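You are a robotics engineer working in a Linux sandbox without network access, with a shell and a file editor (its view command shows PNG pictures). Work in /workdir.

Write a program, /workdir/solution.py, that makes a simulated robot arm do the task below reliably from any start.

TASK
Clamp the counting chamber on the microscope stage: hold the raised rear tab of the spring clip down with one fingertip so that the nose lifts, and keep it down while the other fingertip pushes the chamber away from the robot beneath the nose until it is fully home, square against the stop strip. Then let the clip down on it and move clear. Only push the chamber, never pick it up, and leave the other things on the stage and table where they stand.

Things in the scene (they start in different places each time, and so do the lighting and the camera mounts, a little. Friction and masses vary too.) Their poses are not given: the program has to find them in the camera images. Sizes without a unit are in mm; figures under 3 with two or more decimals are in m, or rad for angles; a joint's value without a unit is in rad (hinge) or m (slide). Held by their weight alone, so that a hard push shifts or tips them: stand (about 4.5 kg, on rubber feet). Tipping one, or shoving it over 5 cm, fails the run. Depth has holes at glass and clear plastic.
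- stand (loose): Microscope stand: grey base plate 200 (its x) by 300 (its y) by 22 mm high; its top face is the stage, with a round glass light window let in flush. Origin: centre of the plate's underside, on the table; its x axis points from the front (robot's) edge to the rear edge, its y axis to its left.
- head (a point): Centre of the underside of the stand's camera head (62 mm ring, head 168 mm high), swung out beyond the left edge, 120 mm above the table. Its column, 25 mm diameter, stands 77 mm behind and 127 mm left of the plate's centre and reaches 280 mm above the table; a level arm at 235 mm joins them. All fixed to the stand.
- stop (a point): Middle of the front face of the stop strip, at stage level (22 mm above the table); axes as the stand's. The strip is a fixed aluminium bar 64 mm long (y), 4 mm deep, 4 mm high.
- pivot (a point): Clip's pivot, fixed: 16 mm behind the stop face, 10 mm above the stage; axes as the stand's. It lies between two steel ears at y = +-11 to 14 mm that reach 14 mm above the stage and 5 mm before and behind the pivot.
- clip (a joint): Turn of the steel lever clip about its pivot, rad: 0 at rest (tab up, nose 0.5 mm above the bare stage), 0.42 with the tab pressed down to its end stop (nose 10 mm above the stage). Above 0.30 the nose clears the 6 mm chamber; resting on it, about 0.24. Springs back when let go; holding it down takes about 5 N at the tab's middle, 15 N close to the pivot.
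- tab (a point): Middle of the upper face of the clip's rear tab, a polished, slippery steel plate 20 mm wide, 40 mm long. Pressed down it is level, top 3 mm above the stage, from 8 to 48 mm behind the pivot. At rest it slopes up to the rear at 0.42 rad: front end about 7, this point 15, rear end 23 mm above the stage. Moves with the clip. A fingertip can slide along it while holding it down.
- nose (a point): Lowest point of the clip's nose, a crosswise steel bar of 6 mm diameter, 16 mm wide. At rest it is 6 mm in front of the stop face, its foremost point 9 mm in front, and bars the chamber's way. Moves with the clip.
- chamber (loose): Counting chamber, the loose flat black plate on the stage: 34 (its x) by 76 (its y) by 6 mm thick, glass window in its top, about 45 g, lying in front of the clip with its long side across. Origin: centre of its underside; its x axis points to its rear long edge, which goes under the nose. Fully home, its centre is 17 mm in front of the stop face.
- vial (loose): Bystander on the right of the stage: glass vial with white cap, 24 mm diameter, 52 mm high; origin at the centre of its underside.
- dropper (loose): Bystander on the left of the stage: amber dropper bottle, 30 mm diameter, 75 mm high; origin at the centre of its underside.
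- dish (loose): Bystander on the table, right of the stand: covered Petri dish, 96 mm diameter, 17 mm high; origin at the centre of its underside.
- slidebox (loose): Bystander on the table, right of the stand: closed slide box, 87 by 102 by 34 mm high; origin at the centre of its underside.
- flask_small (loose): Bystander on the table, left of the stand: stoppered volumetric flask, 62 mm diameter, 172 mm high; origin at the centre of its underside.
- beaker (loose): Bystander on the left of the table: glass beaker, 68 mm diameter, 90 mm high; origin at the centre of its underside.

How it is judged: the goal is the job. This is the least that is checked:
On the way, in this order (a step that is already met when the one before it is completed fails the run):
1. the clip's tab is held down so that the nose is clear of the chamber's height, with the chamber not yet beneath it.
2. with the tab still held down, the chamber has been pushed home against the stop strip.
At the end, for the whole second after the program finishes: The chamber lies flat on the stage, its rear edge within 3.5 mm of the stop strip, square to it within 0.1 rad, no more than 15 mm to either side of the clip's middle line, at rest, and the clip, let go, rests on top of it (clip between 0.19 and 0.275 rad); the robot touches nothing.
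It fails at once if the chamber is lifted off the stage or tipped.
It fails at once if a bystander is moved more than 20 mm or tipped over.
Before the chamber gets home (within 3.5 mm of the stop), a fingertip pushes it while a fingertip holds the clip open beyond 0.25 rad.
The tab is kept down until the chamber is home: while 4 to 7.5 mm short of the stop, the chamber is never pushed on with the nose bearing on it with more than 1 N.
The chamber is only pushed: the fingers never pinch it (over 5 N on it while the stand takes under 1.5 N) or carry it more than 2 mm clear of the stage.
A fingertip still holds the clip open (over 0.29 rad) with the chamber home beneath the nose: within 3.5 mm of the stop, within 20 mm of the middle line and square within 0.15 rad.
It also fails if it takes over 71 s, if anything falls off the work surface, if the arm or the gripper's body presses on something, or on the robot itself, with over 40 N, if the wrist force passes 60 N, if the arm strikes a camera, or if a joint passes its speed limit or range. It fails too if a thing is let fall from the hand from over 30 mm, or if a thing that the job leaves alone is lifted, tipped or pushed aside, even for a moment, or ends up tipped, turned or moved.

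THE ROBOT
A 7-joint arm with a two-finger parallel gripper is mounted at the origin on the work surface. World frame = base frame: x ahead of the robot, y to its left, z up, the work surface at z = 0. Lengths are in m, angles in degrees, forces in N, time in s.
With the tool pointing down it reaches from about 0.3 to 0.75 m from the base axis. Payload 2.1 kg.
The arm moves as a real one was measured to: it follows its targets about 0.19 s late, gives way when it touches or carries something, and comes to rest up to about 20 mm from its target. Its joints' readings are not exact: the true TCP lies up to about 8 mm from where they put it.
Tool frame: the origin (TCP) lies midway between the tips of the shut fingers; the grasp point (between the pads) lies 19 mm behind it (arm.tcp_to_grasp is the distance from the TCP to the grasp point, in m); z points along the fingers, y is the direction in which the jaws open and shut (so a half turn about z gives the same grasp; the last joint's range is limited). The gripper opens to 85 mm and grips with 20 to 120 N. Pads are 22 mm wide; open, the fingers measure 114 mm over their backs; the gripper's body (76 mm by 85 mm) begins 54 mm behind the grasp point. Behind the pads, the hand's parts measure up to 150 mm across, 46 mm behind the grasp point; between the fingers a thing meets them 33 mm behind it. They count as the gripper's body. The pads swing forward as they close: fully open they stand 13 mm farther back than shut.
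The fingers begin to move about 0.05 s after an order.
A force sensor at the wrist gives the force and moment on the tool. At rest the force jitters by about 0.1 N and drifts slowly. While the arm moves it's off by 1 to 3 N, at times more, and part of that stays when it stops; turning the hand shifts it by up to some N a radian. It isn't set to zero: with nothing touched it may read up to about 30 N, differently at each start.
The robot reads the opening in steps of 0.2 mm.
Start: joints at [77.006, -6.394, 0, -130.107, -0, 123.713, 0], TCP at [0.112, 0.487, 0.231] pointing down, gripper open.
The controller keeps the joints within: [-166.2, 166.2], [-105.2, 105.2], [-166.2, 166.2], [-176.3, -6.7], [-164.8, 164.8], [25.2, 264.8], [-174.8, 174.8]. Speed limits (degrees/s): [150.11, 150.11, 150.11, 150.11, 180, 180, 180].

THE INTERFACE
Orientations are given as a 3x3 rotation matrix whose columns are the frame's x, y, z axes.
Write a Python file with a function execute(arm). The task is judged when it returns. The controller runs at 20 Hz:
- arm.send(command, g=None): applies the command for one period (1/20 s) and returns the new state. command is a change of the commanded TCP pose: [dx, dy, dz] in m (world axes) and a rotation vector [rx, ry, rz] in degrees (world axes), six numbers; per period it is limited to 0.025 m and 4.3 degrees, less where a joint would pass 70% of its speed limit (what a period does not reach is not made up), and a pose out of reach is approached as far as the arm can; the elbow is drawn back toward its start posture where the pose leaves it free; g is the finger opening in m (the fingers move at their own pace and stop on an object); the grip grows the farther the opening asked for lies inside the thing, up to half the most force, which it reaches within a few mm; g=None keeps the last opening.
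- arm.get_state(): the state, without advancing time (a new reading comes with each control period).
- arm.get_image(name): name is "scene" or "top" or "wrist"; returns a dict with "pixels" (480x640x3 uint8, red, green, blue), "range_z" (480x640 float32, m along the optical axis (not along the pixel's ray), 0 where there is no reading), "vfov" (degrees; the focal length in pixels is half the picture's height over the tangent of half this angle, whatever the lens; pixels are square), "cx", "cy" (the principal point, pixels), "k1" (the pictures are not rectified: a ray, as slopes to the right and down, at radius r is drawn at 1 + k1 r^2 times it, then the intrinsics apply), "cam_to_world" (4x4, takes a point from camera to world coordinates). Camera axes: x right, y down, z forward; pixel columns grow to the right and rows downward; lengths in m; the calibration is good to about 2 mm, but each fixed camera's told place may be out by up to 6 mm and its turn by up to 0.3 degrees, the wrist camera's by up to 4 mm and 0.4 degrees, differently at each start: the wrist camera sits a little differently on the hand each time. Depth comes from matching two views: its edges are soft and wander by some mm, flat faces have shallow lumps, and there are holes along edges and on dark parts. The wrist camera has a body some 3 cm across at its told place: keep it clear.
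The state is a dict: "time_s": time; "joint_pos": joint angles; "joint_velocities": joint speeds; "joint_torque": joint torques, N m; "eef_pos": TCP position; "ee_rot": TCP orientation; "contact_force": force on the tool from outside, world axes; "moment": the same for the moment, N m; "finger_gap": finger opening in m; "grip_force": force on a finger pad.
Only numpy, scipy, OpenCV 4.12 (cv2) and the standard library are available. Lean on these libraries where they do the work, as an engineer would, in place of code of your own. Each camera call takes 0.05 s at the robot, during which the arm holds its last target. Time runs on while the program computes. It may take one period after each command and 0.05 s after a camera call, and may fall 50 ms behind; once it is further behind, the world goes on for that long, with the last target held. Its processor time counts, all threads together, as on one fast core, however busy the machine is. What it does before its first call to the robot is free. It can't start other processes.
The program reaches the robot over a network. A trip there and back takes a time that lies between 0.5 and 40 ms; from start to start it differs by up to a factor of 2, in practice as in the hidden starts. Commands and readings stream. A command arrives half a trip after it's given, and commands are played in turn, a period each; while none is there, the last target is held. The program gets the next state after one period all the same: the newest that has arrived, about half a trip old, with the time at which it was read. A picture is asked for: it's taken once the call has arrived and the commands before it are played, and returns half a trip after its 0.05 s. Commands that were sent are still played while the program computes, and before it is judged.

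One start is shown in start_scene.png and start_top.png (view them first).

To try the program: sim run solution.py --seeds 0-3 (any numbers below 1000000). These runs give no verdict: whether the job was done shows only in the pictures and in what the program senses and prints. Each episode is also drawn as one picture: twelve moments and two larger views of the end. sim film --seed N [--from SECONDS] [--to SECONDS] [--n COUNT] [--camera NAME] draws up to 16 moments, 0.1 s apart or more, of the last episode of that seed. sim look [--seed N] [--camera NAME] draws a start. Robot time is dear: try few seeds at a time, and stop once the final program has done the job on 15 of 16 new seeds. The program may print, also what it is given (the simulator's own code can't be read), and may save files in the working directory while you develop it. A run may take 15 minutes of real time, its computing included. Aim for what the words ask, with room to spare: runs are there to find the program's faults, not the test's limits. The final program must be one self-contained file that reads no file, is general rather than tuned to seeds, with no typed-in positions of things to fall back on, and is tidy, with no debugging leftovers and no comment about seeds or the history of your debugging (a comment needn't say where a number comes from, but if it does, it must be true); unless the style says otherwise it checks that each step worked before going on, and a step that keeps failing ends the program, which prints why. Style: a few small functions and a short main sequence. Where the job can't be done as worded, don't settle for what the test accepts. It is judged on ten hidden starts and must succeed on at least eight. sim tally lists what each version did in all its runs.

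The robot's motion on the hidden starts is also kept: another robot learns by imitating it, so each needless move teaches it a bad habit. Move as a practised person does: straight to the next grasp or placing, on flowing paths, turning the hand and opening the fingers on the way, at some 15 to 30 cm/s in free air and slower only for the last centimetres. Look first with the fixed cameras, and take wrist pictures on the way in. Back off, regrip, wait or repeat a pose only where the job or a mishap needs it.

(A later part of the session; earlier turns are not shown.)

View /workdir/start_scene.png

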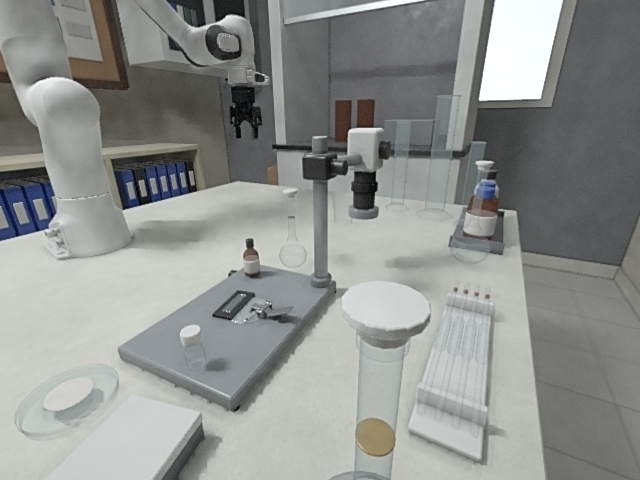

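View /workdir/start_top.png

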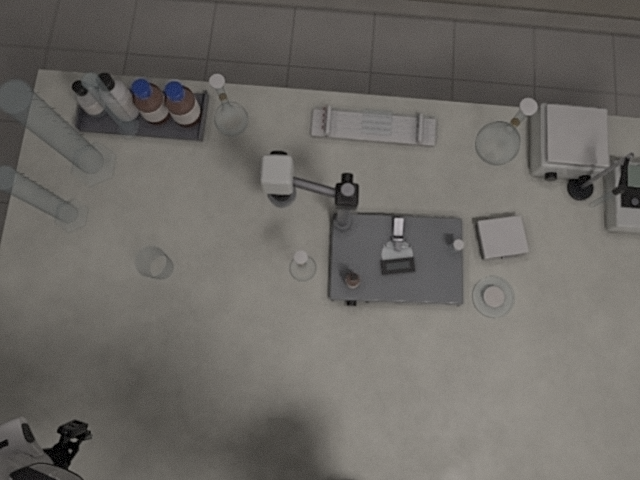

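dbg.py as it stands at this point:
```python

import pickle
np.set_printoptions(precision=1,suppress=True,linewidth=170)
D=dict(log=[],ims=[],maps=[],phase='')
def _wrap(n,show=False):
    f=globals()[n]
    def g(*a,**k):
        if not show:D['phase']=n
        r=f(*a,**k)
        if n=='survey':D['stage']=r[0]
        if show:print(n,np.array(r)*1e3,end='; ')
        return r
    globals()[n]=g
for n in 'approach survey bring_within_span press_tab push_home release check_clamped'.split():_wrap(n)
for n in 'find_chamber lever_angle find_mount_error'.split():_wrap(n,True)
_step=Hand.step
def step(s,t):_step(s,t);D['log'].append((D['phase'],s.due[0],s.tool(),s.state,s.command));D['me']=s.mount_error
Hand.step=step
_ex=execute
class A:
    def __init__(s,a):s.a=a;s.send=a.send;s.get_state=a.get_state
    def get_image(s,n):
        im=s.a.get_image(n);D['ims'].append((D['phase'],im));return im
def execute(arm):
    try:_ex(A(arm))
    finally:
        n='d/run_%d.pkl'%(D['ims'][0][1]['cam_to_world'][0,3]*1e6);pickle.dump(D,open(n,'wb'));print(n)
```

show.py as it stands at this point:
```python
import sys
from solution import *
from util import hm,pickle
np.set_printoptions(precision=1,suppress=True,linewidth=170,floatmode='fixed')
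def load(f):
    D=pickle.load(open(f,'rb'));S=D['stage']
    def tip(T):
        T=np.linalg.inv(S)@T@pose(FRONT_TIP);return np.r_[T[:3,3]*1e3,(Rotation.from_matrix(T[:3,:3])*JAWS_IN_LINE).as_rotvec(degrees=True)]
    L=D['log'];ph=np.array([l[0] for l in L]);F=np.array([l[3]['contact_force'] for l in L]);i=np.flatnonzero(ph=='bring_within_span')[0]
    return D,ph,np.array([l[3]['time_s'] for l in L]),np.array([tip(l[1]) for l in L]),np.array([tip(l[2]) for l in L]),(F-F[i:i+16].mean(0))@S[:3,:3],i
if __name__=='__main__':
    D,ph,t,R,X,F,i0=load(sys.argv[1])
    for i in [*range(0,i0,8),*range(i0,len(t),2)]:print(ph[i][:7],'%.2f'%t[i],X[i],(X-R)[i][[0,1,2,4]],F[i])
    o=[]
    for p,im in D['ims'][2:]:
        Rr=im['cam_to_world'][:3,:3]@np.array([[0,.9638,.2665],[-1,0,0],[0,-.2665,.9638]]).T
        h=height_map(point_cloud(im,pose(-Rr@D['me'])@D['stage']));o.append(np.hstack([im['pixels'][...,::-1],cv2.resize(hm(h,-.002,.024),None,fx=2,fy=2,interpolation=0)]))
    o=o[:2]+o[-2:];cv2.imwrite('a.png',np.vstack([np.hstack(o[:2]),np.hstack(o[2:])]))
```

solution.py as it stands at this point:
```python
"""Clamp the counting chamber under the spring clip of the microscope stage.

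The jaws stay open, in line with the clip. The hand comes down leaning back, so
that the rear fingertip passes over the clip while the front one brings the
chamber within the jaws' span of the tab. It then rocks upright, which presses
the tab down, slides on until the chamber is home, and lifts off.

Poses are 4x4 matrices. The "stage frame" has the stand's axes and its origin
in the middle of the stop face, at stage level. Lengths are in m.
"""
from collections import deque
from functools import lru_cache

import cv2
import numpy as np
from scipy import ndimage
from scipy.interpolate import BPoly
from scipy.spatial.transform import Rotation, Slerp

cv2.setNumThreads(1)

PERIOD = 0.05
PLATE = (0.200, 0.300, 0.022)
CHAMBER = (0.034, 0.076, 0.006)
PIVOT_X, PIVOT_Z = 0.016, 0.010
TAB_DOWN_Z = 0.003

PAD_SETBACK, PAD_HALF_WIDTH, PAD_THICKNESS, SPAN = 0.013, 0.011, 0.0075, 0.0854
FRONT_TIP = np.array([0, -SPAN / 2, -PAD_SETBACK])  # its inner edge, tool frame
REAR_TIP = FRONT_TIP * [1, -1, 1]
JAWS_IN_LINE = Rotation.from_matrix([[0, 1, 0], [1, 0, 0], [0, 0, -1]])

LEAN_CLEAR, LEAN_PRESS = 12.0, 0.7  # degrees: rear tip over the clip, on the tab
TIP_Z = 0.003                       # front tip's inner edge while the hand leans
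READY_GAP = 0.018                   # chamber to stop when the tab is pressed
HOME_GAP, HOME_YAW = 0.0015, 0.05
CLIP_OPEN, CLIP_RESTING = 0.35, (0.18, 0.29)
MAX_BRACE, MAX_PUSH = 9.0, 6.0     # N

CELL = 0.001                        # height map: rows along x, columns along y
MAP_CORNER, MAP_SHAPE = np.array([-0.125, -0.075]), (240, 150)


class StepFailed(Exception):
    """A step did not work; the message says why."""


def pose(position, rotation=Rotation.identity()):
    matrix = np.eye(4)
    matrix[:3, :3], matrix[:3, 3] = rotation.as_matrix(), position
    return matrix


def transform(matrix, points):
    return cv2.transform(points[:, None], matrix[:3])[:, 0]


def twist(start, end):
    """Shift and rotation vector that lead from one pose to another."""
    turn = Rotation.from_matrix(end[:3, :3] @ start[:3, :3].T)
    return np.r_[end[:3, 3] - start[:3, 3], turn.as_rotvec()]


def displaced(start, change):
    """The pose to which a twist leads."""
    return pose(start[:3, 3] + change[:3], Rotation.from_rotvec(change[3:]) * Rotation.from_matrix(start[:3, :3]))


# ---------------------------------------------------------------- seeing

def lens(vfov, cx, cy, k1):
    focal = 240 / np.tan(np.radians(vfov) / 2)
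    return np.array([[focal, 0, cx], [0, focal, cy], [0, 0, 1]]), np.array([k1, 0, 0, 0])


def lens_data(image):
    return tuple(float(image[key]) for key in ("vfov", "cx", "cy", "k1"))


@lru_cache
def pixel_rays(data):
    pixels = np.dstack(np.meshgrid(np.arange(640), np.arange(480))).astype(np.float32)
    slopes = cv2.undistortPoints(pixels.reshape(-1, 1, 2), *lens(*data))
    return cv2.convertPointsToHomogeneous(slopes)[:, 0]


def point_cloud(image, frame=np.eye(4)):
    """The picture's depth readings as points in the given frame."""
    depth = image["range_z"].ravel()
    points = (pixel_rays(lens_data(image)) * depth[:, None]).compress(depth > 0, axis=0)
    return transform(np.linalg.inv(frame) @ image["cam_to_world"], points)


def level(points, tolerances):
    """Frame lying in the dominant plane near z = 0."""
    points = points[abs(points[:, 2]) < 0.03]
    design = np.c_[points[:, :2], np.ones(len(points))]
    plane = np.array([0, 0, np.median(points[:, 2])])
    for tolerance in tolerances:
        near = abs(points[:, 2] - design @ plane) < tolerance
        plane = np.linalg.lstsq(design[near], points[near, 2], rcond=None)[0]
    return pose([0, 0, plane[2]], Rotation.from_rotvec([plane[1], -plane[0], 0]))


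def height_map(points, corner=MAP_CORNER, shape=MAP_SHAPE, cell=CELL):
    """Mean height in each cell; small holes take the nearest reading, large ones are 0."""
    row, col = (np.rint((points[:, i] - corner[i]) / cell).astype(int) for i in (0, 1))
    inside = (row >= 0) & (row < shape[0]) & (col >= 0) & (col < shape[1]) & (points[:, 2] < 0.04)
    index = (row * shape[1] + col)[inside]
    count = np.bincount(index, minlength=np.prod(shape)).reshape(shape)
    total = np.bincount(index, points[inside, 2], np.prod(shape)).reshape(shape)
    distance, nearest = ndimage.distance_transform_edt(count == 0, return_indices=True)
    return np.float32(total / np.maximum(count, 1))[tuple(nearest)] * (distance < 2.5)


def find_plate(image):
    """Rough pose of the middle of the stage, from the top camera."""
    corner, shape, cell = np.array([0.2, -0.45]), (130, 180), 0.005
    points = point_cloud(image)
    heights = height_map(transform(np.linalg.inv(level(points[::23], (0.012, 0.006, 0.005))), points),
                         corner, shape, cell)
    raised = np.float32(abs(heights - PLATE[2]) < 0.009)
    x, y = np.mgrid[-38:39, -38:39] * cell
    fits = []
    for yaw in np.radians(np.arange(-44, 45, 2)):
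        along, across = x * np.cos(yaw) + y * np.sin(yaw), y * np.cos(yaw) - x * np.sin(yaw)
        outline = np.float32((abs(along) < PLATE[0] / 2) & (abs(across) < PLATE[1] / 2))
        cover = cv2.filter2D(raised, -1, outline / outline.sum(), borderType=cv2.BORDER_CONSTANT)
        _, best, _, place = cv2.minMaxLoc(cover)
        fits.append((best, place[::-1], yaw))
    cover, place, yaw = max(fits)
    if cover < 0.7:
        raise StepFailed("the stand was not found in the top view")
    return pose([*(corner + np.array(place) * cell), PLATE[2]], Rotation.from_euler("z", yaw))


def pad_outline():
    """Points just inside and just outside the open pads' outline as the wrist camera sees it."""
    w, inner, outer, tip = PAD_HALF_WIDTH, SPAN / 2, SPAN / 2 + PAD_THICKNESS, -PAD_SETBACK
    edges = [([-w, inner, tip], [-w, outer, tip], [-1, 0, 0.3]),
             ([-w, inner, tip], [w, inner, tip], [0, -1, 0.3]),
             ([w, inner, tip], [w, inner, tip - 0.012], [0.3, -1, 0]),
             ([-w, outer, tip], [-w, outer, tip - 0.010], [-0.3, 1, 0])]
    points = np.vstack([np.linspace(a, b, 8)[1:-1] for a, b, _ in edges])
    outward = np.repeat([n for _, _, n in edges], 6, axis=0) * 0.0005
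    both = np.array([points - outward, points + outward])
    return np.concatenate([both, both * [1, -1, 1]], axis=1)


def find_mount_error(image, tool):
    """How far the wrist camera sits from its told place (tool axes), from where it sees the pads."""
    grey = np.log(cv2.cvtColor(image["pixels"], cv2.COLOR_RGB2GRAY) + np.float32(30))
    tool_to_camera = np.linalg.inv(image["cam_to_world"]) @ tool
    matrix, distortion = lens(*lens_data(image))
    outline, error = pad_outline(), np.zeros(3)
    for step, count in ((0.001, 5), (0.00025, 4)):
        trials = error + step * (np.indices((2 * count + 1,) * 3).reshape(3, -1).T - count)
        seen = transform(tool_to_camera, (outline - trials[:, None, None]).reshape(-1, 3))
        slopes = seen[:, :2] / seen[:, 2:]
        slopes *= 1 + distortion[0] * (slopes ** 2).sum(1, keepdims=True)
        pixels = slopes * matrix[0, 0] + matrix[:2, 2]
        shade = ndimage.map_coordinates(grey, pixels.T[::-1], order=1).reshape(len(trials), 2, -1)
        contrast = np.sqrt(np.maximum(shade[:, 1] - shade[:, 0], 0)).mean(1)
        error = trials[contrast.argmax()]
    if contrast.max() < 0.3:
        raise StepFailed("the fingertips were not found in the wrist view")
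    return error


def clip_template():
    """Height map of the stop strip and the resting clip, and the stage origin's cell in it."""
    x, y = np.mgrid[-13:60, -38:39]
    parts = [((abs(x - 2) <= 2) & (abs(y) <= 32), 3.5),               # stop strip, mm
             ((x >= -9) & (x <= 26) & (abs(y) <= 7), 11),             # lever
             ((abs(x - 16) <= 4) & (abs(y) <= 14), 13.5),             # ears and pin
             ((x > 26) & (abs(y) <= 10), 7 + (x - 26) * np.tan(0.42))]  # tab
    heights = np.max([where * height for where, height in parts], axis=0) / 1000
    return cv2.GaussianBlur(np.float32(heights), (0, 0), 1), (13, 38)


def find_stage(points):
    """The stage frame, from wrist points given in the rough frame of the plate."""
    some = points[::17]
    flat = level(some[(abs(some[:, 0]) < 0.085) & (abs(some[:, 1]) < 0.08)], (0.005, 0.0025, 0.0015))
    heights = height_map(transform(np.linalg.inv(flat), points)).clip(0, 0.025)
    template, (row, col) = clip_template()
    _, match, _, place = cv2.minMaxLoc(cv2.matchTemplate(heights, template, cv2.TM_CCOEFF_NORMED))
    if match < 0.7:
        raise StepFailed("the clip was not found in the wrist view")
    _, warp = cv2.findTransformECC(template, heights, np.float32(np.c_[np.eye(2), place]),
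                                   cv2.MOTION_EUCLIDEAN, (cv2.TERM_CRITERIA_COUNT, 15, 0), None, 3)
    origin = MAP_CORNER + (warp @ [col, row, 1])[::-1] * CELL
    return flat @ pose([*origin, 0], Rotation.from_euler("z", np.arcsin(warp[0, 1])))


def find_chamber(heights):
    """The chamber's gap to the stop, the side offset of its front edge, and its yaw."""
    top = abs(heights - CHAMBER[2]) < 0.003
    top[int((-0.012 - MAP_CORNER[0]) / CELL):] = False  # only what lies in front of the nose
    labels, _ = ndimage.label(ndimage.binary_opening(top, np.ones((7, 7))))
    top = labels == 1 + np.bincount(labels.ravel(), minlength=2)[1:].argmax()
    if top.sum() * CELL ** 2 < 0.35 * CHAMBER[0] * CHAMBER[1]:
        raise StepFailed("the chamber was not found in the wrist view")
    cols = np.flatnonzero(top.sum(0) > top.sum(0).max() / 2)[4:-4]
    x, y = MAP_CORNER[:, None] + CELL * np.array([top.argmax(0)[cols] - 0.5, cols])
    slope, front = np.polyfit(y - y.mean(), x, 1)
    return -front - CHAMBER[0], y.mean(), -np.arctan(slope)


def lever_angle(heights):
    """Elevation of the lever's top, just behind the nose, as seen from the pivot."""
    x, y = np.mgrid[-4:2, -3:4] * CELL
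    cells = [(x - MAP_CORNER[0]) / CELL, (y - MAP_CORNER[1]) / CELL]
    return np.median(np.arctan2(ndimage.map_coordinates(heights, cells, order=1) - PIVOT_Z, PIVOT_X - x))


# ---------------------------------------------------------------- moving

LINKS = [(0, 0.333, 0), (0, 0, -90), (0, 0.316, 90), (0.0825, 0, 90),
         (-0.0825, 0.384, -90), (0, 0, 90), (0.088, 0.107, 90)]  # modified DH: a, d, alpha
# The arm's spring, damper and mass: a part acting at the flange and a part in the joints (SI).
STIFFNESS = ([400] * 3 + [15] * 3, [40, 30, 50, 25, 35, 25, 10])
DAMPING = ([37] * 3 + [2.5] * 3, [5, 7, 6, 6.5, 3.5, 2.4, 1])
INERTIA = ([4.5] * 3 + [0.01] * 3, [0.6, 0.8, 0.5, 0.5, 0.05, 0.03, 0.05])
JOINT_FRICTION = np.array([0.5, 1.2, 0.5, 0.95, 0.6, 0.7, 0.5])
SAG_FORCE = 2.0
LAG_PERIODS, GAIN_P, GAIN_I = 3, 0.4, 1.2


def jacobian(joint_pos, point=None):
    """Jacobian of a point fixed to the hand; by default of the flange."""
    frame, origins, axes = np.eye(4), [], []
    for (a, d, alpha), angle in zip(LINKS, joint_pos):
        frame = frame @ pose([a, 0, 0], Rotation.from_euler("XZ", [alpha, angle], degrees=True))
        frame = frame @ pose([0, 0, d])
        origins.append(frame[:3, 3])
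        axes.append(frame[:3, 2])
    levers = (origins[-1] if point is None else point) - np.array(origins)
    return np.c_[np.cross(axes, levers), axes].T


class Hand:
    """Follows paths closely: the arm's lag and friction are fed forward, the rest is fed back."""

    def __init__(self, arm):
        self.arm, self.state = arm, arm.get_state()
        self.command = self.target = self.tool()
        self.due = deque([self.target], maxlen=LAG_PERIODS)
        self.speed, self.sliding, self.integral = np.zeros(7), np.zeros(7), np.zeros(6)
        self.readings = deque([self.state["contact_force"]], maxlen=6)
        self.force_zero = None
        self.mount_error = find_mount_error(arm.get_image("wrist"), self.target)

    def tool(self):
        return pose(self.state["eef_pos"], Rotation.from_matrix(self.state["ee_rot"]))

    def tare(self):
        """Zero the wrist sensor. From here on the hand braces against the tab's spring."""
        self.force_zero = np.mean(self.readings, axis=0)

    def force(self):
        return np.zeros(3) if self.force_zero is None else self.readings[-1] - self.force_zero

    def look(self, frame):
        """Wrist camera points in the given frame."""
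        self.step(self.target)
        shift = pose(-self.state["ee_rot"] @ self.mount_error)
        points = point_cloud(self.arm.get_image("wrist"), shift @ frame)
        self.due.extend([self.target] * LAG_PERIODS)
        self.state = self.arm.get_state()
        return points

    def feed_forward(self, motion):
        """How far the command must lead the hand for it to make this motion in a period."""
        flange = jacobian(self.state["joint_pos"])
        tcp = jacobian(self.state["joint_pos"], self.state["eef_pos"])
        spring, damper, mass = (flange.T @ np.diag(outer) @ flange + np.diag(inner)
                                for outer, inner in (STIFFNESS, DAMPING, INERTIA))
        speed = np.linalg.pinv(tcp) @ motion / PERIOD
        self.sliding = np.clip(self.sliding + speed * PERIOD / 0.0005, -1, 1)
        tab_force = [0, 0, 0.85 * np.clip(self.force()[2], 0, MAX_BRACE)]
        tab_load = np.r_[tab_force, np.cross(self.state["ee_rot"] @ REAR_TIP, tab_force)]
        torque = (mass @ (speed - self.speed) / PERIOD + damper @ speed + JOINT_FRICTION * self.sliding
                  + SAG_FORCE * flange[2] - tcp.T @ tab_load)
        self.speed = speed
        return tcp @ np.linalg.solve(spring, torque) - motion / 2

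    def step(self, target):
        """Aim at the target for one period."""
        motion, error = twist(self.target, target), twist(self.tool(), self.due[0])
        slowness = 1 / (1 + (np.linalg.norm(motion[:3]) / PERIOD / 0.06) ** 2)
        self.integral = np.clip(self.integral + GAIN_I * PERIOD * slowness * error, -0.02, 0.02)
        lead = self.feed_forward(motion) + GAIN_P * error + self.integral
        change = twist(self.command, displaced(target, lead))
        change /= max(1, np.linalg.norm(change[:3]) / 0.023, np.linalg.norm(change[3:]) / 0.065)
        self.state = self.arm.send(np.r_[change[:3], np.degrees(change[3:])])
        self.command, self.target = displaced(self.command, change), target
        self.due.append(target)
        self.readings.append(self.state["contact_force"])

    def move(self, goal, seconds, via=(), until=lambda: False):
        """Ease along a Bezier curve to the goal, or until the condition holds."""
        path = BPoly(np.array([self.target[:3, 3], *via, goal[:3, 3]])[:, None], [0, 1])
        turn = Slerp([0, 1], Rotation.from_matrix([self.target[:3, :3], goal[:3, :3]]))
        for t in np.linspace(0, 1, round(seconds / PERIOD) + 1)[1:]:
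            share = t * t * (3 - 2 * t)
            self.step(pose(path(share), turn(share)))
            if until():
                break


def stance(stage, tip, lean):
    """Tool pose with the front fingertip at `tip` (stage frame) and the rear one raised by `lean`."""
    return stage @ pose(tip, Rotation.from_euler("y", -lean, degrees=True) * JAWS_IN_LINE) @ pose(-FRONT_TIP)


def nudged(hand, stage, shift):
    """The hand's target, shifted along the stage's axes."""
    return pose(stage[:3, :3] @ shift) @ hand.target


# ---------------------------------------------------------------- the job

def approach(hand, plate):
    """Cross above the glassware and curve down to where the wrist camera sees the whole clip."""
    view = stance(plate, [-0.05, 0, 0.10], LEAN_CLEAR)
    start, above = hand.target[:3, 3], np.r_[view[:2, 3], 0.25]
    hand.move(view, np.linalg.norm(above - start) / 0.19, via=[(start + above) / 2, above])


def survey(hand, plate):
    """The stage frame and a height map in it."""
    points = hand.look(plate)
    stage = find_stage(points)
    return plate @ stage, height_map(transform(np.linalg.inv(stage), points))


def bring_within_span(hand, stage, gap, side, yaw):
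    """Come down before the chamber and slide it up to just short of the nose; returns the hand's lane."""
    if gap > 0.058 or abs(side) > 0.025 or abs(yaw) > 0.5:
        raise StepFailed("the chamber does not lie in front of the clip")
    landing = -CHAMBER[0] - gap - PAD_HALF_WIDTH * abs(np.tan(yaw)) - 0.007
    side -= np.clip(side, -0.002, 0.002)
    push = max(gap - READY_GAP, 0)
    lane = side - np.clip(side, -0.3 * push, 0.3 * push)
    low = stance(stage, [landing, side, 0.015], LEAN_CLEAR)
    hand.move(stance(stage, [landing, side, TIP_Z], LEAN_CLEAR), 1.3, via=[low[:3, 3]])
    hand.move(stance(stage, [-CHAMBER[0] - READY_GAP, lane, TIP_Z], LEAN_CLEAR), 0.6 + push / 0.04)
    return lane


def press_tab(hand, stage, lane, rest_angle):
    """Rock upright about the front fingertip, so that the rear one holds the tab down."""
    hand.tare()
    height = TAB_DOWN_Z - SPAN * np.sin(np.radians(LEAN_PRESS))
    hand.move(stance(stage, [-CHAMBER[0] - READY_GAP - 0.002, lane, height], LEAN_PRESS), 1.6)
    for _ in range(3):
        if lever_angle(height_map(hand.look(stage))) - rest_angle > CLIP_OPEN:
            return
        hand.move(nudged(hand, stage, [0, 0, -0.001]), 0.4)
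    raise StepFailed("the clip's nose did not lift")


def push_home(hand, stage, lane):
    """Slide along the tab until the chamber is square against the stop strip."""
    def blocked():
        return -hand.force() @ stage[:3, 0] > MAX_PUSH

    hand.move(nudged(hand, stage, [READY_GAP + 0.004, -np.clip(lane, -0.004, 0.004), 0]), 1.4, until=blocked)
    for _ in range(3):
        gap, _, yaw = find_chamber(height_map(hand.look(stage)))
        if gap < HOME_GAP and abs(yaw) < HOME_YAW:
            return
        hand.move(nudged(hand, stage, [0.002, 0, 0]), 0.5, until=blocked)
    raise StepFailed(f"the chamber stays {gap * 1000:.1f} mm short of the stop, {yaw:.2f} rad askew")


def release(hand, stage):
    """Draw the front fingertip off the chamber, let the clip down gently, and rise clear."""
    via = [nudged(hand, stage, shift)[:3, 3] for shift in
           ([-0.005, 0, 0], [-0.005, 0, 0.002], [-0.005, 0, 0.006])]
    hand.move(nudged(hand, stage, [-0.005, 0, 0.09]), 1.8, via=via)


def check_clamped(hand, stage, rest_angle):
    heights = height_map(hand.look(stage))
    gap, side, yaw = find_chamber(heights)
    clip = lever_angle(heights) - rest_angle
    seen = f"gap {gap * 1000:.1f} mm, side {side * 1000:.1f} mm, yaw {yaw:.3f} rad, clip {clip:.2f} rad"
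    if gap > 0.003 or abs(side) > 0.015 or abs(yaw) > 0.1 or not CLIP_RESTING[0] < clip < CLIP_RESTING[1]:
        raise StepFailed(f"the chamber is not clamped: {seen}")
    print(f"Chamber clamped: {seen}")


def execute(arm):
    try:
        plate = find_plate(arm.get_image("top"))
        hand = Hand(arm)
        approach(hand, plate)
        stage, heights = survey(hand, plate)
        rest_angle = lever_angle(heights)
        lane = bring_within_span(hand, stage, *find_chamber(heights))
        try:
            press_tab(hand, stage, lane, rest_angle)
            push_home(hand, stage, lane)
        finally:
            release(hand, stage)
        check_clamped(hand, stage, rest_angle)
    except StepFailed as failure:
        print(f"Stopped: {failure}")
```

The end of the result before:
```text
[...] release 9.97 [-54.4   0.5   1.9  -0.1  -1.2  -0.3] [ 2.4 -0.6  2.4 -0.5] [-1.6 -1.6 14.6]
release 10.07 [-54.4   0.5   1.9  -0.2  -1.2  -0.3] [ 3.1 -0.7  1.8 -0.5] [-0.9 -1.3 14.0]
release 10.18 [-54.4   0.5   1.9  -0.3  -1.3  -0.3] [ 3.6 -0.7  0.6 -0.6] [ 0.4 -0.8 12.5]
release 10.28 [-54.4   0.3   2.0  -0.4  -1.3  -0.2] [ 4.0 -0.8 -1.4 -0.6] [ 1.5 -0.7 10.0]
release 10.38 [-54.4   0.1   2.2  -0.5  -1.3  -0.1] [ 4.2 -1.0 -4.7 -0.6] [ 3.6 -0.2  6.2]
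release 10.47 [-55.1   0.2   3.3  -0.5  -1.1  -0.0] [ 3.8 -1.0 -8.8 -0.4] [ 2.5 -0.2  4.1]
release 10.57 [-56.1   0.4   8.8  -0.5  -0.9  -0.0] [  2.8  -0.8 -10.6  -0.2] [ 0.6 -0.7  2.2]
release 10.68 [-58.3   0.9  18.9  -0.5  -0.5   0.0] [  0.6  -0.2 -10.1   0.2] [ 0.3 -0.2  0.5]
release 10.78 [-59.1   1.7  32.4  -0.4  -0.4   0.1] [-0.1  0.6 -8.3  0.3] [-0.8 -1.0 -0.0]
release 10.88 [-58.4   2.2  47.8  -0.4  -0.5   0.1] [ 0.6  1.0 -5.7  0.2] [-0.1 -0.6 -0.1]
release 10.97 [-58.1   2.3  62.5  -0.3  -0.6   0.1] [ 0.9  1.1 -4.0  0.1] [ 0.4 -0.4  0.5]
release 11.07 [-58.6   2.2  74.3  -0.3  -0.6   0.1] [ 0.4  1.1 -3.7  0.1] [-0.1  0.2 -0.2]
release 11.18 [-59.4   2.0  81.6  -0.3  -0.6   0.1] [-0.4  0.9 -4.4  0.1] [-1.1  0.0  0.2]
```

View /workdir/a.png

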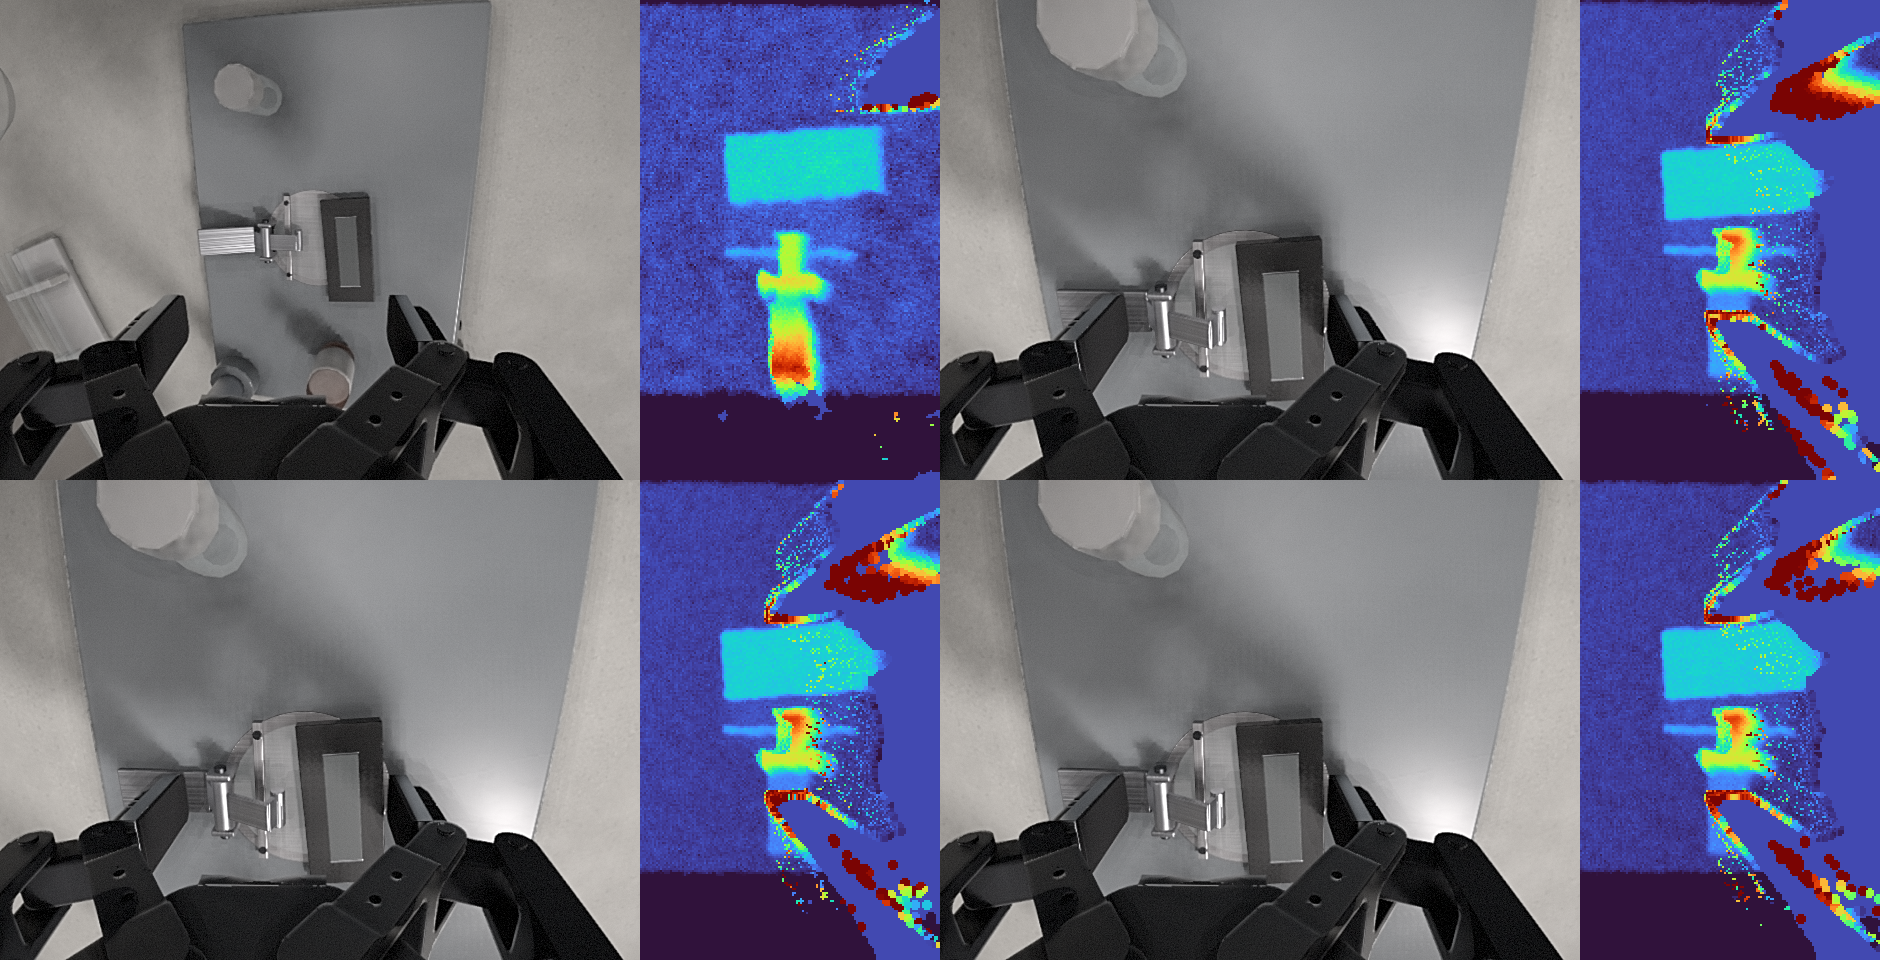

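```bash
cd /workdir; python3 - <<'E'
s=open('solution.py').read()
def between(a,b,new):
    global s
    i=s.index(a);j=s.index(b,i) if b else len(s);s=s[:i]+new+s[j:]
between('    x, y = MAP_CORNER[:, None]','# ---------------------------------------------------------------- moving','''    edge = np.float32(np.c_[top.argmax(0)[cols] - 0.5, cols - cols.mean()])
    dx, dy, x, y = cv2.fitLine(edge, cv2.DIST_HUBER, 0, 0.01, 0.001).ravel()
    front, side = MAP_CORNER + CELL * np.array([x - y * dx / dy, cols.mean()])
    return -front - CHAMBER[0], side, -np.arctan(dx / dy)


def patch(heights, x_from, x_to, half_width):
    """The part of the height map that lies on the clip's middle line between two x."""
    first, last = np.rint(([[x_from, -half_width], [x_to, half_width]] - MAP_CORNER) / CELL).astype(int)
    return heights[first[0]:last[0] + 1, first[1]:last[1] + 1]


def nose_top(heights):
    """Height of the lever above the nose."""
    return ndimage.median_filter(patch(heights, -0.009, -0.002, 0.010), 3).max()


def tab_slope(heights):
    """Slope of the free tab, from the height of its middle."""
    reach, rise = 0.028, np.median(patch(heights, PIVOT_X + 0.024, PIVOT_X + 0.032, 0.004)) - PIVOT_Z
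    return np.arctan2(rise, reach) + np.arcsin((PIVOT_Z - TAB_DOWN_Z) / np.hypot(rise, reach))


''')
between('    def tare(self)','    def look','''    def tip(self, frame):
        """Where the front fingertip is in the given frame."""
        return (np.linalg.inv(frame) @ self.tool() @ pose(FRONT_TIP))[:3, 3]

    def tare(self):
        self.force_zero = np.mean(self.readings, axis=0)

    def force(self):
        return self.readings[-1] - self.force_zero

''')
s=s.replace("        self.force_zero = None\n","        self.force_zero = self.readings[0]\n        self.brace = 0.0  # the most upward force on the rear fingertip that the arm makes up for\n")
s=s.replace("0, MAX_BRACE)]","0, self.brace)]")
s=s.replace('''to the goal, or until the condition holds."""''','''to the goal; True if the condition ended the move early."""''').replace("            if until():\n                break\n","            if until():\n                return True\n        return False\n")
between('def bring_within_span',None,'''def land(hand, stage, gap, side, yaw):
    """Set the front fingertip down before the chamber; returns the stage frame at the height felt."""
    if gap > 0.058 or abs(side) > 0.025 or abs(yaw) > 0.5:
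        raise StepFailed("the chamber does not lie in front of the clip")
    x = -CHAMBER[0] - gap - PAD_HALF_WIDTH * abs(np.tan(yaw)) - 0.006
    *via, goal = (stance(stage, [x, side, z], LEAN_CLEAR) for z in (0.008, 0.007, 0.006, 0.005, -0.002))
    hand.tare()
    if not hand.move(goal, 2.0, via=[point[:3, 3] for point in via],
                     until=lambda: hand.tip(stage)[2] < 0.012 and hand.force()[2] > TOUCH_FORCE):
        raise StepFailed("the fingertip did not meet the stage")
    height = hand.tip(stage)[2] - PAD_THICKNESS * np.sin(np.radians(LEAN_CLEAR))
    if height > 0.005:
        raise StepFailed("the fingertip came down on something above the stage")
    stage = stage @ pose([0, 0, height])
    hand.move(stance(stage, [x, side, TIP_Z], LEAN_CLEAR), 0.2)
    return stage


def bring_within_span(hand, stage, gap, side):
    """Slide the chamber to a little short of the nose, steering it toward the middle line."""
    push = max(gap - READY_GAP, 0)
    lane = side - np.clip(side, -0.3 * push - 0.002, 0.3 * push + 0.002)
    hand.move(stance(stage, [-CHAMBER[0] - READY_GAP, lane, TIP_Z], LEAN_CLEAR), 0.6 + push / 0.04)
    return lane


def press_tab(hand, stage, lane, nose_is_up):
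    """Rock upright about the front fingertip, so that the rear one holds the tab down."""
    hand.brace = MAX_BRACE
    height = TAB_DOWN_Z - SPAN * np.sin(np.radians(LEAN_PRESS))
    hand.move(stance(stage, [-CHAMBER[0] - READY_GAP - 0.001, lane, height], LEAN_PRESS), 1.5)
    for _ in range(3):
        if nose_is_up():
            return
        hand.move(nudged(hand, stage, [0, 0, -0.001]), 0.4)
    raise StepFailed("the clip's nose did not lift")


def push_home(hand, stage, lane):
    """Slide along the tab until the chamber is against the stop strip."""
    def blocked():
        return -hand.force() @ stage[:3, 0] > MAX_PUSH

    hand.move(nudged(hand, stage, [READY_GAP + 0.003, -np.clip(lane, -0.004, 0.004), 0]), 1.4, until=blocked)
    for _ in range(3):
        gap = find_chamber(height_map(hand.look(stage)))[0]
        if gap < HOME_GAP:
            return
        hand.move(nudged(hand, stage, [0.002, 0, 0]), 0.5, until=blocked)
    raise StepFailed(f"the chamber stays {gap * 1000:.1f} mm short of the stop")


def release(hand, stage):
    """Draw the front fingertip off the chamber, let the clip down gently, and rise clear."""
    via = [nudged(hand, stage, [-0.006, 0, z])[:3, 3] for z in (0.002, 0.005, 0.008, 0.010)]
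    hand.move(nudged(hand, stage, [-0.015, 0, 0.10]), 1.9, via=via)


def check_clamped(hand, stage, rest_slope):
    heights = height_map(hand.look(stage))
    gap, side, yaw = find_chamber(heights)
    clip = rest_slope - tab_slope(heights)
    seen = f"gap {gap * 1000:.1f} mm, side {side * 1000:.1f} mm, yaw {yaw:.3f} rad, clip {clip:.3f} rad"
    if gap > 0.003 or abs(side) > 0.015 or abs(yaw) > 0.1 or not CLIP_RESTING[0] < clip < CLIP_RESTING[1]:
        raise StepFailed(f"the chamber is not clamped: {seen}")
    print(f"Chamber clamped: {seen}")


def execute(arm):
    try:
        plate = find_plate(arm.get_image("top"))
        hand = Hand(arm)
        approach(hand, plate)
        seen, before = survey(hand, plate)
        gap, side, yaw = find_chamber(before)
        felt = land(hand, seen, gap, side, yaw)
        lane = bring_within_span(hand, felt, gap, side)
        try:
            press_tab(hand, felt, lane,
                      lambda: nose_top(height_map(hand.look(seen))) > nose_top(before) + NOSE_LIFT)
            push_home(hand, seen, lane)
        finally:
            release(hand, seen)
        check_clamped(hand, seen, tab_slope(before))
    except StepFailed as failure:
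        print(f"Stopped: {failure}")
''')
between('HOME_GAP, HOME_YAW','\nCELL =','''HOME_GAP = 0.0015
NOSE_LIFT = 0.007                   # least rise of the nose for the chamber to pass freely
CLIP_RESTING = (0.19, 0.275)        # rad
TOUCH_FORCE, MAX_BRACE, MAX_PUSH = 2.0, 8.0, 6.0  # N
''')
s=s.replace("12.0, 0.7 ","12.0, 0.5 ")
open('solution.py','w').write(s)
d=open('dbg.py').read()
d=d.replace('survey bring','survey land bring').replace('lever_angle','nose_top').replace("        if show:print","        if n=='land':D['felt']=r;print('felt %.1f'%(1e3*(r-D['stage'])[2,3]),end='; ')\n        if show:print").replace("np.array(r)*1e3","(np.array(r,float)*1e3).round(1)")
open('dbg.py','w').write(d)
d=open('show.py').read()
d=d.replace("S=D['stage']","S=D.get('felt',D['stage'])").replace("'bring_within_span'","'land'").replace("*range(0,i0,8),*range(i0,len(t),2)","*range(i0+16,len(t),2)")
open('show.py','w').write(d)
E
cat solution.py dbg.py > t.py; sim run t.py --seeds 1 | tee out; python3 show.py $(grep -o 'd/run.*pkl' out)
```

View /workdir/a.png

```text
seed 1: ran (13.07 s, 0.15 s of it while the program computed)
  peaks (forces smoothed over 0.04 s; joint_speed as a share of its limit): {'wrist_N': 12.53, 'joint_speed': 0.32}
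  printed:
    find_mount_error [-3.  -3.   2.3]; find_chamber [ 37.1  -1.5 -31.5]; felt 1.6; nose_top 20.1; nose_top 12.5; find_chamber [   1.8  -18.  -101. ]; find_chamber [   1.7  -16.5 -102.7]; find_chamber [  1.   -6.3 -74.2]; find_chamber [  2.3  -2.5 -26. ]; Chamber clamped: gap 2.3 mm, side -2.5 mm, yaw -0.026 rad, clip 0.235 rad
    d/run_314719.pkl
seed 1 drawn, picture: /workdir/pics/film_10_1.png
1 run
land 4.13 [-77.2  -0.2  19.2   0.1 -11.8  -0.2] [ 0.1 -0.4 -0.3  0.1] [ 0.4 -0.1 -0.0]
land 4.23 [-76.5  -1.0  13.6   0.1 -11.8  -0.2] [ 0.9 -0.5  0.4  0.0] [ 0.3 -0.8 -0.1]
land 4.33 [-76.4  -1.4   9.7   0.1 -11.9  -0.2] [ 1.0 -0.5  0.6 -0.0] [ 0.1 -0.3  0.6]
land 4.43 [-76.7  -1.4   6.8   0.2 -11.9  -0.3] [ 0.8 -0.3  0.4 -0.0] [ 0.1 -0.4  0.5]
land 4.53 [-76.9  -1.2   4.6   0.3 -11.9  -0.3] [ 0.5  0.1 -0.1 -0.0] [ 0.4 -0.2  0.3]
land 4.63 [-77.0  -0.9   3.0   0.3 -11.9  -0.4] [ 0.4  0.4 -0.4 -0.0] [ 0.8 -0.2  0.2]
land 4.73 [-77.0  -0.7   1.8   0.4 -12.0  -0.4] [ 0.4  0.7 -0.5 -0.0] [ 0.2 -0.4  0.7]
land 4.83 [-76.9  -0.7   1.5   0.4 -12.0  -0.4] [ 0.5  0.7  0.3 -0.1] [-2.5 -0.1  5.5]
land 4.93 [-76.7  -0.8   1.9   0.4 -12.0  -0.3] [ 0.7  0.7  0.9 -0.1] [-0.7  0.0  0.3]
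bring_w 5.03 [-76.4  -1.0   3.4   0.2 -12.1   0.1] [ 1.1  0.5  0.8 -0.1] [ 0.2 -0.3  0.8]
bring_w 5.13 [-77.0  -0.8   3.6   0.1 -12.0   0.2] [ 0.4  0.7  0.6 -0.0] [ 0.5 -0.2  0.3]
bring_w 5.23 [-76.4  -0.6   3.3   0.0 -12.0   0.2] [-0.2  0.8  0.3 -0.0] [0.2 0.3 0.4]
bring_w 5.33 [-74.2  -0.5   2.8  -0.1 -12.0   0.1] [-0.1  0.8 -0.2 -0.0] [-0.3 -0.0  0.2]
bring_w 5.43 [-71.2  -0.4   2.3  -0.1 -12.0   0.1] [ 0.2  0.8 -0.7 -0.0] [ 0.1 -0.5 -0.0]
bring_w 5.53 [-68.0  -0.4   2.0  -0.2 -12.0   0.1] [ 0.2  0.6 -1.0  0.0] [ 0.2 -0.3  0.9]
bring_w 5.63 [-64.7  -0.8   2.2  -0.2 -12.0   0.1] [ 0.0 -0.0 -0.8  0.0] [0.5 0.3 0.3]
bring_w 5.73 [-61.5  -1.3   2.3  -0.3 -11.9   0.1] [-0.2 -0.8 -0.7  0.1] [-0.0  0.3  0.2]
bring_w 5.83 [-58.5  -1.5   2.5  -0.3 -11.9   0.1] [-0.4 -1.2 -0.5  0.1] [ 0.1 -0.4  0.3]
bring_w 5.93 [-55.9  -1.3   2.5  -0.3 -11.9   0.1] [-0.5 -1.1 -0.5  0.1] [ 0.1 -0.3 -0.0]
bring_w 6.03 [-53.9  -0.9   2.5  -0.3 -11.9   0.1] [-0.6 -0.8 -0.5  0.1] [-0.2 -0.6  0.6]
press_t 6.13 [-52.8  -0.6   2.6  -0.2 -11.9   0.0] [-0.6 -0.6 -0.4  0.1] [ 0.5 -0.1  0.1]
press_t 6.23 [-52.7  -0.5   2.5  -0.2 -11.9   0.0] [-0.7 -0.5 -0.5  0.1] [0.1 0.0 0.1]
press_t 6.33 [-52.6  -0.5   2.4  -0.2 -11.7   0.1] [-0.6 -0.5 -0.6  0.0] [-0.4  0.2  0.2]
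press_t 6.43 [-52.2  -0.4   2.4  -0.2 -11.1   0.1] [-0.1 -0.4 -0.6  0.0] [0.4 0.2 0.7]
press_t 6.53 [-51.9  -0.3   2.4  -0.1 -10.4   0.1] [ 0.3 -0.3 -0.5 -0.0] [ 0.0 -0.2  0.2]
press_t 6.63 [-52.0  -0.2   2.2  -0.1  -9.5   0.1] [ 0.3 -0.2 -0.7 -0.0] [ 0.2 -0.4  0.3]
press_t 6.73 [-52.1   0.1   2.0  -0.0  -8.5   0.1] [ 0.4  0.1 -0.8 -0.0] [-0.3 -0.8  0.8]
press_t 6.83 [-52.3   0.5   1.9   0.0  -7.4   0.1] [ 0.3  0.5 -0.9 -0.0] [ 0.1 -0.0 -0.5]
press_t 6.93 [-52.4   0.3   2.5   0.0  -6.3   0.0] [ 0.3  0.3 -0.2 -0.1] [-1.8  0.2  2.4]
press_t 7.03 [-52.8   0.1   4.0   0.1  -5.2   0.0] [ 0.0  0.1  1.4 -0.1] [ 0.2 -0.5  3.0]
press_t 7.13 [-52.8  -0.1   4.6   0.1  -4.1   0.0] [ 0.0 -0.1  2.1 -0.1] [-0.3 -0.0  4.0]
press_t 7.23 [-53.0  -0.2   4.0   0.0  -3.0   0.0] [-0.1 -0.2  1.6 -0.0] [-0.3 -1.0  3.6]
press_t 7.33 [-53.3  -0.4   3.0  -0.0  -2.1   0.0] [-0.4 -0.4  0.6  0.0] [-1.2 -0.5  4.9]
press_t 7.43 [-53.7  -0.5   2.6  -0.1  -1.3   0.0] [-0.7 -0.5  0.3  0.1] [-0.6 -0.4  5.8]
press_t 7.53 [-54.0  -0.6   2.8  -0.1  -0.7   0.0] [-1.0 -0.6  0.5  0.1] [-0.7 -0.4  5.5]
press_t 7.63 [-54.1  -0.7   2.9  -0.1  -0.4   0.0] [-1.1 -0.7  0.7  0.1] [-0.6 -0.2  6.1]
push_ho 7.80 [-54.2  -0.7   2.9  -0.1  -0.4  -0.0] [-1.2 -0.7  0.6  0.1] [-0.5 -0.4  6.6]
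push_ho 7.90 [-54.1  -0.7   2.8  -0.1  -0.3  -0.0] [-1.5 -0.7  0.5  0.2] [-1.9 -0.5  7.1]
push_ho 8.00 [-54.2  -0.7   2.9  -0.1  -0.2  -0.0] [-2.3 -0.7  0.6  0.3] [-2.4 -0.4  7.7]
push_ho 8.10 [-54.1  -0.7   3.1  -0.0  -0.0  -0.1] [-3.6 -0.7  0.8  0.5] [-3.9 -0.7  9.5]
push_ho 8.20 [-53.9  -0.6   3.4   0.1   0.1  -0.1] [-5.1 -0.6  1.1  0.6] [-3.3 -0.3  8.2]
push_ho 8.30 [-52.2  -0.4   3.3   0.2   0.1  -0.1] [-5.3 -0.4  1.1  0.6] [-4.1 -0.3  9.1]
push_ho 8.40 [-49.5   0.0   3.2   0.3   0.0  -0.1] [-4.8  0.0  0.9  0.5] [-3.7 -1.0  9.4]
push_ho 8.50 [-46.6   0.4   3.0   0.4  -0.1  -0.2] [-4.1  0.4  0.8  0.4] [-3.8 -0.9  9.2]
push_ho 8.60 [-43.8   0.8   2.9   0.4  -0.1  -0.2] [-3.5  0.8  0.7  0.4] [-4.2 -0.0  9.0]
push_ho 8.70 [-41.3   1.0   2.9   0.5  -0.1  -0.2] [-3.1  1.0  0.6  0.4] [-4.2 -0.6  9.1]
push_ho 8.80 [-39.1   1.1   2.8   0.5  -0.2  -0.2] [-3.0  1.1  0.6  0.3] [-4.2 -0.6  9.1]
push_ho 8.90 [-37.3   1.2   2.8   0.5  -0.2  -0.1] [-2.8  1.2  0.5  0.3] [-4.3 -0.5  9.2]
push_ho 9.00 [-35.8   1.2   2.7   0.4  -0.2  -0.1] [-2.7  1.2  0.5  0.3] [-4.4 -0.5  9.6]
push_ho 9.10 [-35.7   1.2   2.9   0.4  -0.1  -0.1] [-3.4  1.2  0.7  0.4] [-4.9 -0.2  9.1]
push_ho 9.27 [-35.7   1.2   2.9   0.4  -0.1  -0.1] [-3.7  1.2  0.6  0.4] [-5.1 -0.2 10.1]
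push_ho 9.37 [-35.7   1.2   2.9   0.4  -0.1  -0.1] [-3.7  1.2  0.7  0.4] [-5.7 -0.4 10.2]
push_ho 9.47 [-35.6   1.2   3.0   0.3  -0.0  -0.1] [-4.1  1.2  0.8  0.5] [-6.4 -0.1 10.5]
push_ho 9.63 [-35.6   1.1   3.1   0.3   0.0  -0.1] [-4.3  1.1  0.8  0.5] [-5.9 -0.1 10.4]
release 9.79 [-35.6   1.1   3.1   0.3   0.0  -0.1] [-4.4  1.1  0.9  0.5] [-6.6 -0.1 10.8]
release 9.89 [-35.6   1.1   3.1   0.3   0.0  -0.1] [-4.2  1.1  0.7  0.5] [-6.0 -0.1 11.0]
release 9.99 [-35.6   1.0   3.1   0.3   0.0  -0.1] [-3.5  1.0  0.5  0.5] [-6.2  0.5  9.7]
release 10.09 [-35.6   0.9   2.8   0.2  -0.2   0.1] [-2.6  0.9 -0.2  0.3] [-4.9  0.5  9.3]
release 10.19 [-35.6   0.7   2.7   0.1  -0.4   0.2] [-1.7  0.7 -0.8  0.1] [-3.9  1.0  8.8]
release 10.29 [-35.7   0.5   2.6  -0.0  -0.4   0.3] [-0.8  0.5 -1.6  0.1] [-3.2  0.6  8.1]
release 10.39 [-35.7   0.3   2.7  -0.1  -0.4   0.4] [ 0.0  0.3 -2.5  0.1] [-3.0  1.1  7.0]
release 10.49 [-35.7   0.2   2.7  -0.2  -0.4   0.5] [ 0.6  0.2 -3.5  0.1] [-2.3  1.0  5.2]
release 10.59 [-35.6   0.2   2.9  -0.2  -0.4   0.4] [ 1.1  0.2 -4.9  0.1] [-1.3  1.1  3.0]
release 10.69 [-35.4   0.2   3.9  -0.3  -0.5   0.3] [ 1.7  0.2 -5.9  0.0] [-2.5  0.5  2.2]
release 10.79 [-35.1   0.2   7.8  -0.3  -0.6   0.2] [ 2.4  0.2 -5.3 -0.1] [-2.4  1.3  2.0]
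release 10.89 [-33.9  -0.1  14.0  -0.4  -0.9   0.0] [ 4.1 -0.1 -3.9 -0.4] [ 0.1  0.2 -0.4]
release 10.99 [-32.3  -0.7  22.5  -0.4  -1.2  -0.0] [ 6.4 -0.7 -2.5 -0.7] [ 0.2 -1.0 -0.0]
release 11.09 [-31.9  -1.0  33.7  -0.3  -1.3  -0.0] [ 7.7 -1.0 -1.0 -0.8] [-0.6 -0.9  0.5]
release 11.19 [-33.2  -1.0  46.6  -0.3  -1.3  -0.0] [ 7.6 -1.0 -0.3 -0.8] [-0.1  0.4  0.7]
release 11.29 [-35.2  -0.7  60.7  -0.2  -1.2  -0.0] [ 7.0 -0.7 -0.4 -0.7] [0.3 0.4 0.3]
release 11.39 [-37.0  -0.5  75.2  -0.2  -1.2   0.0] [ 6.6 -0.5 -0.6 -0.7] [ 0.4 -0.8 -0.8]
release 11.49 [-38.5  -0.4  88.7  -0.2  -1.1   0.0] [ 6.4 -0.4 -0.5 -0.6] [ 0.1 -0.5  0.0]
release 11.59 [-39.5  -0.3  98.9  -0.1  -1.1   0.0] [ 6.4 -0.3  0.2 -0.6] [-0.7  0.2  0.9]
```

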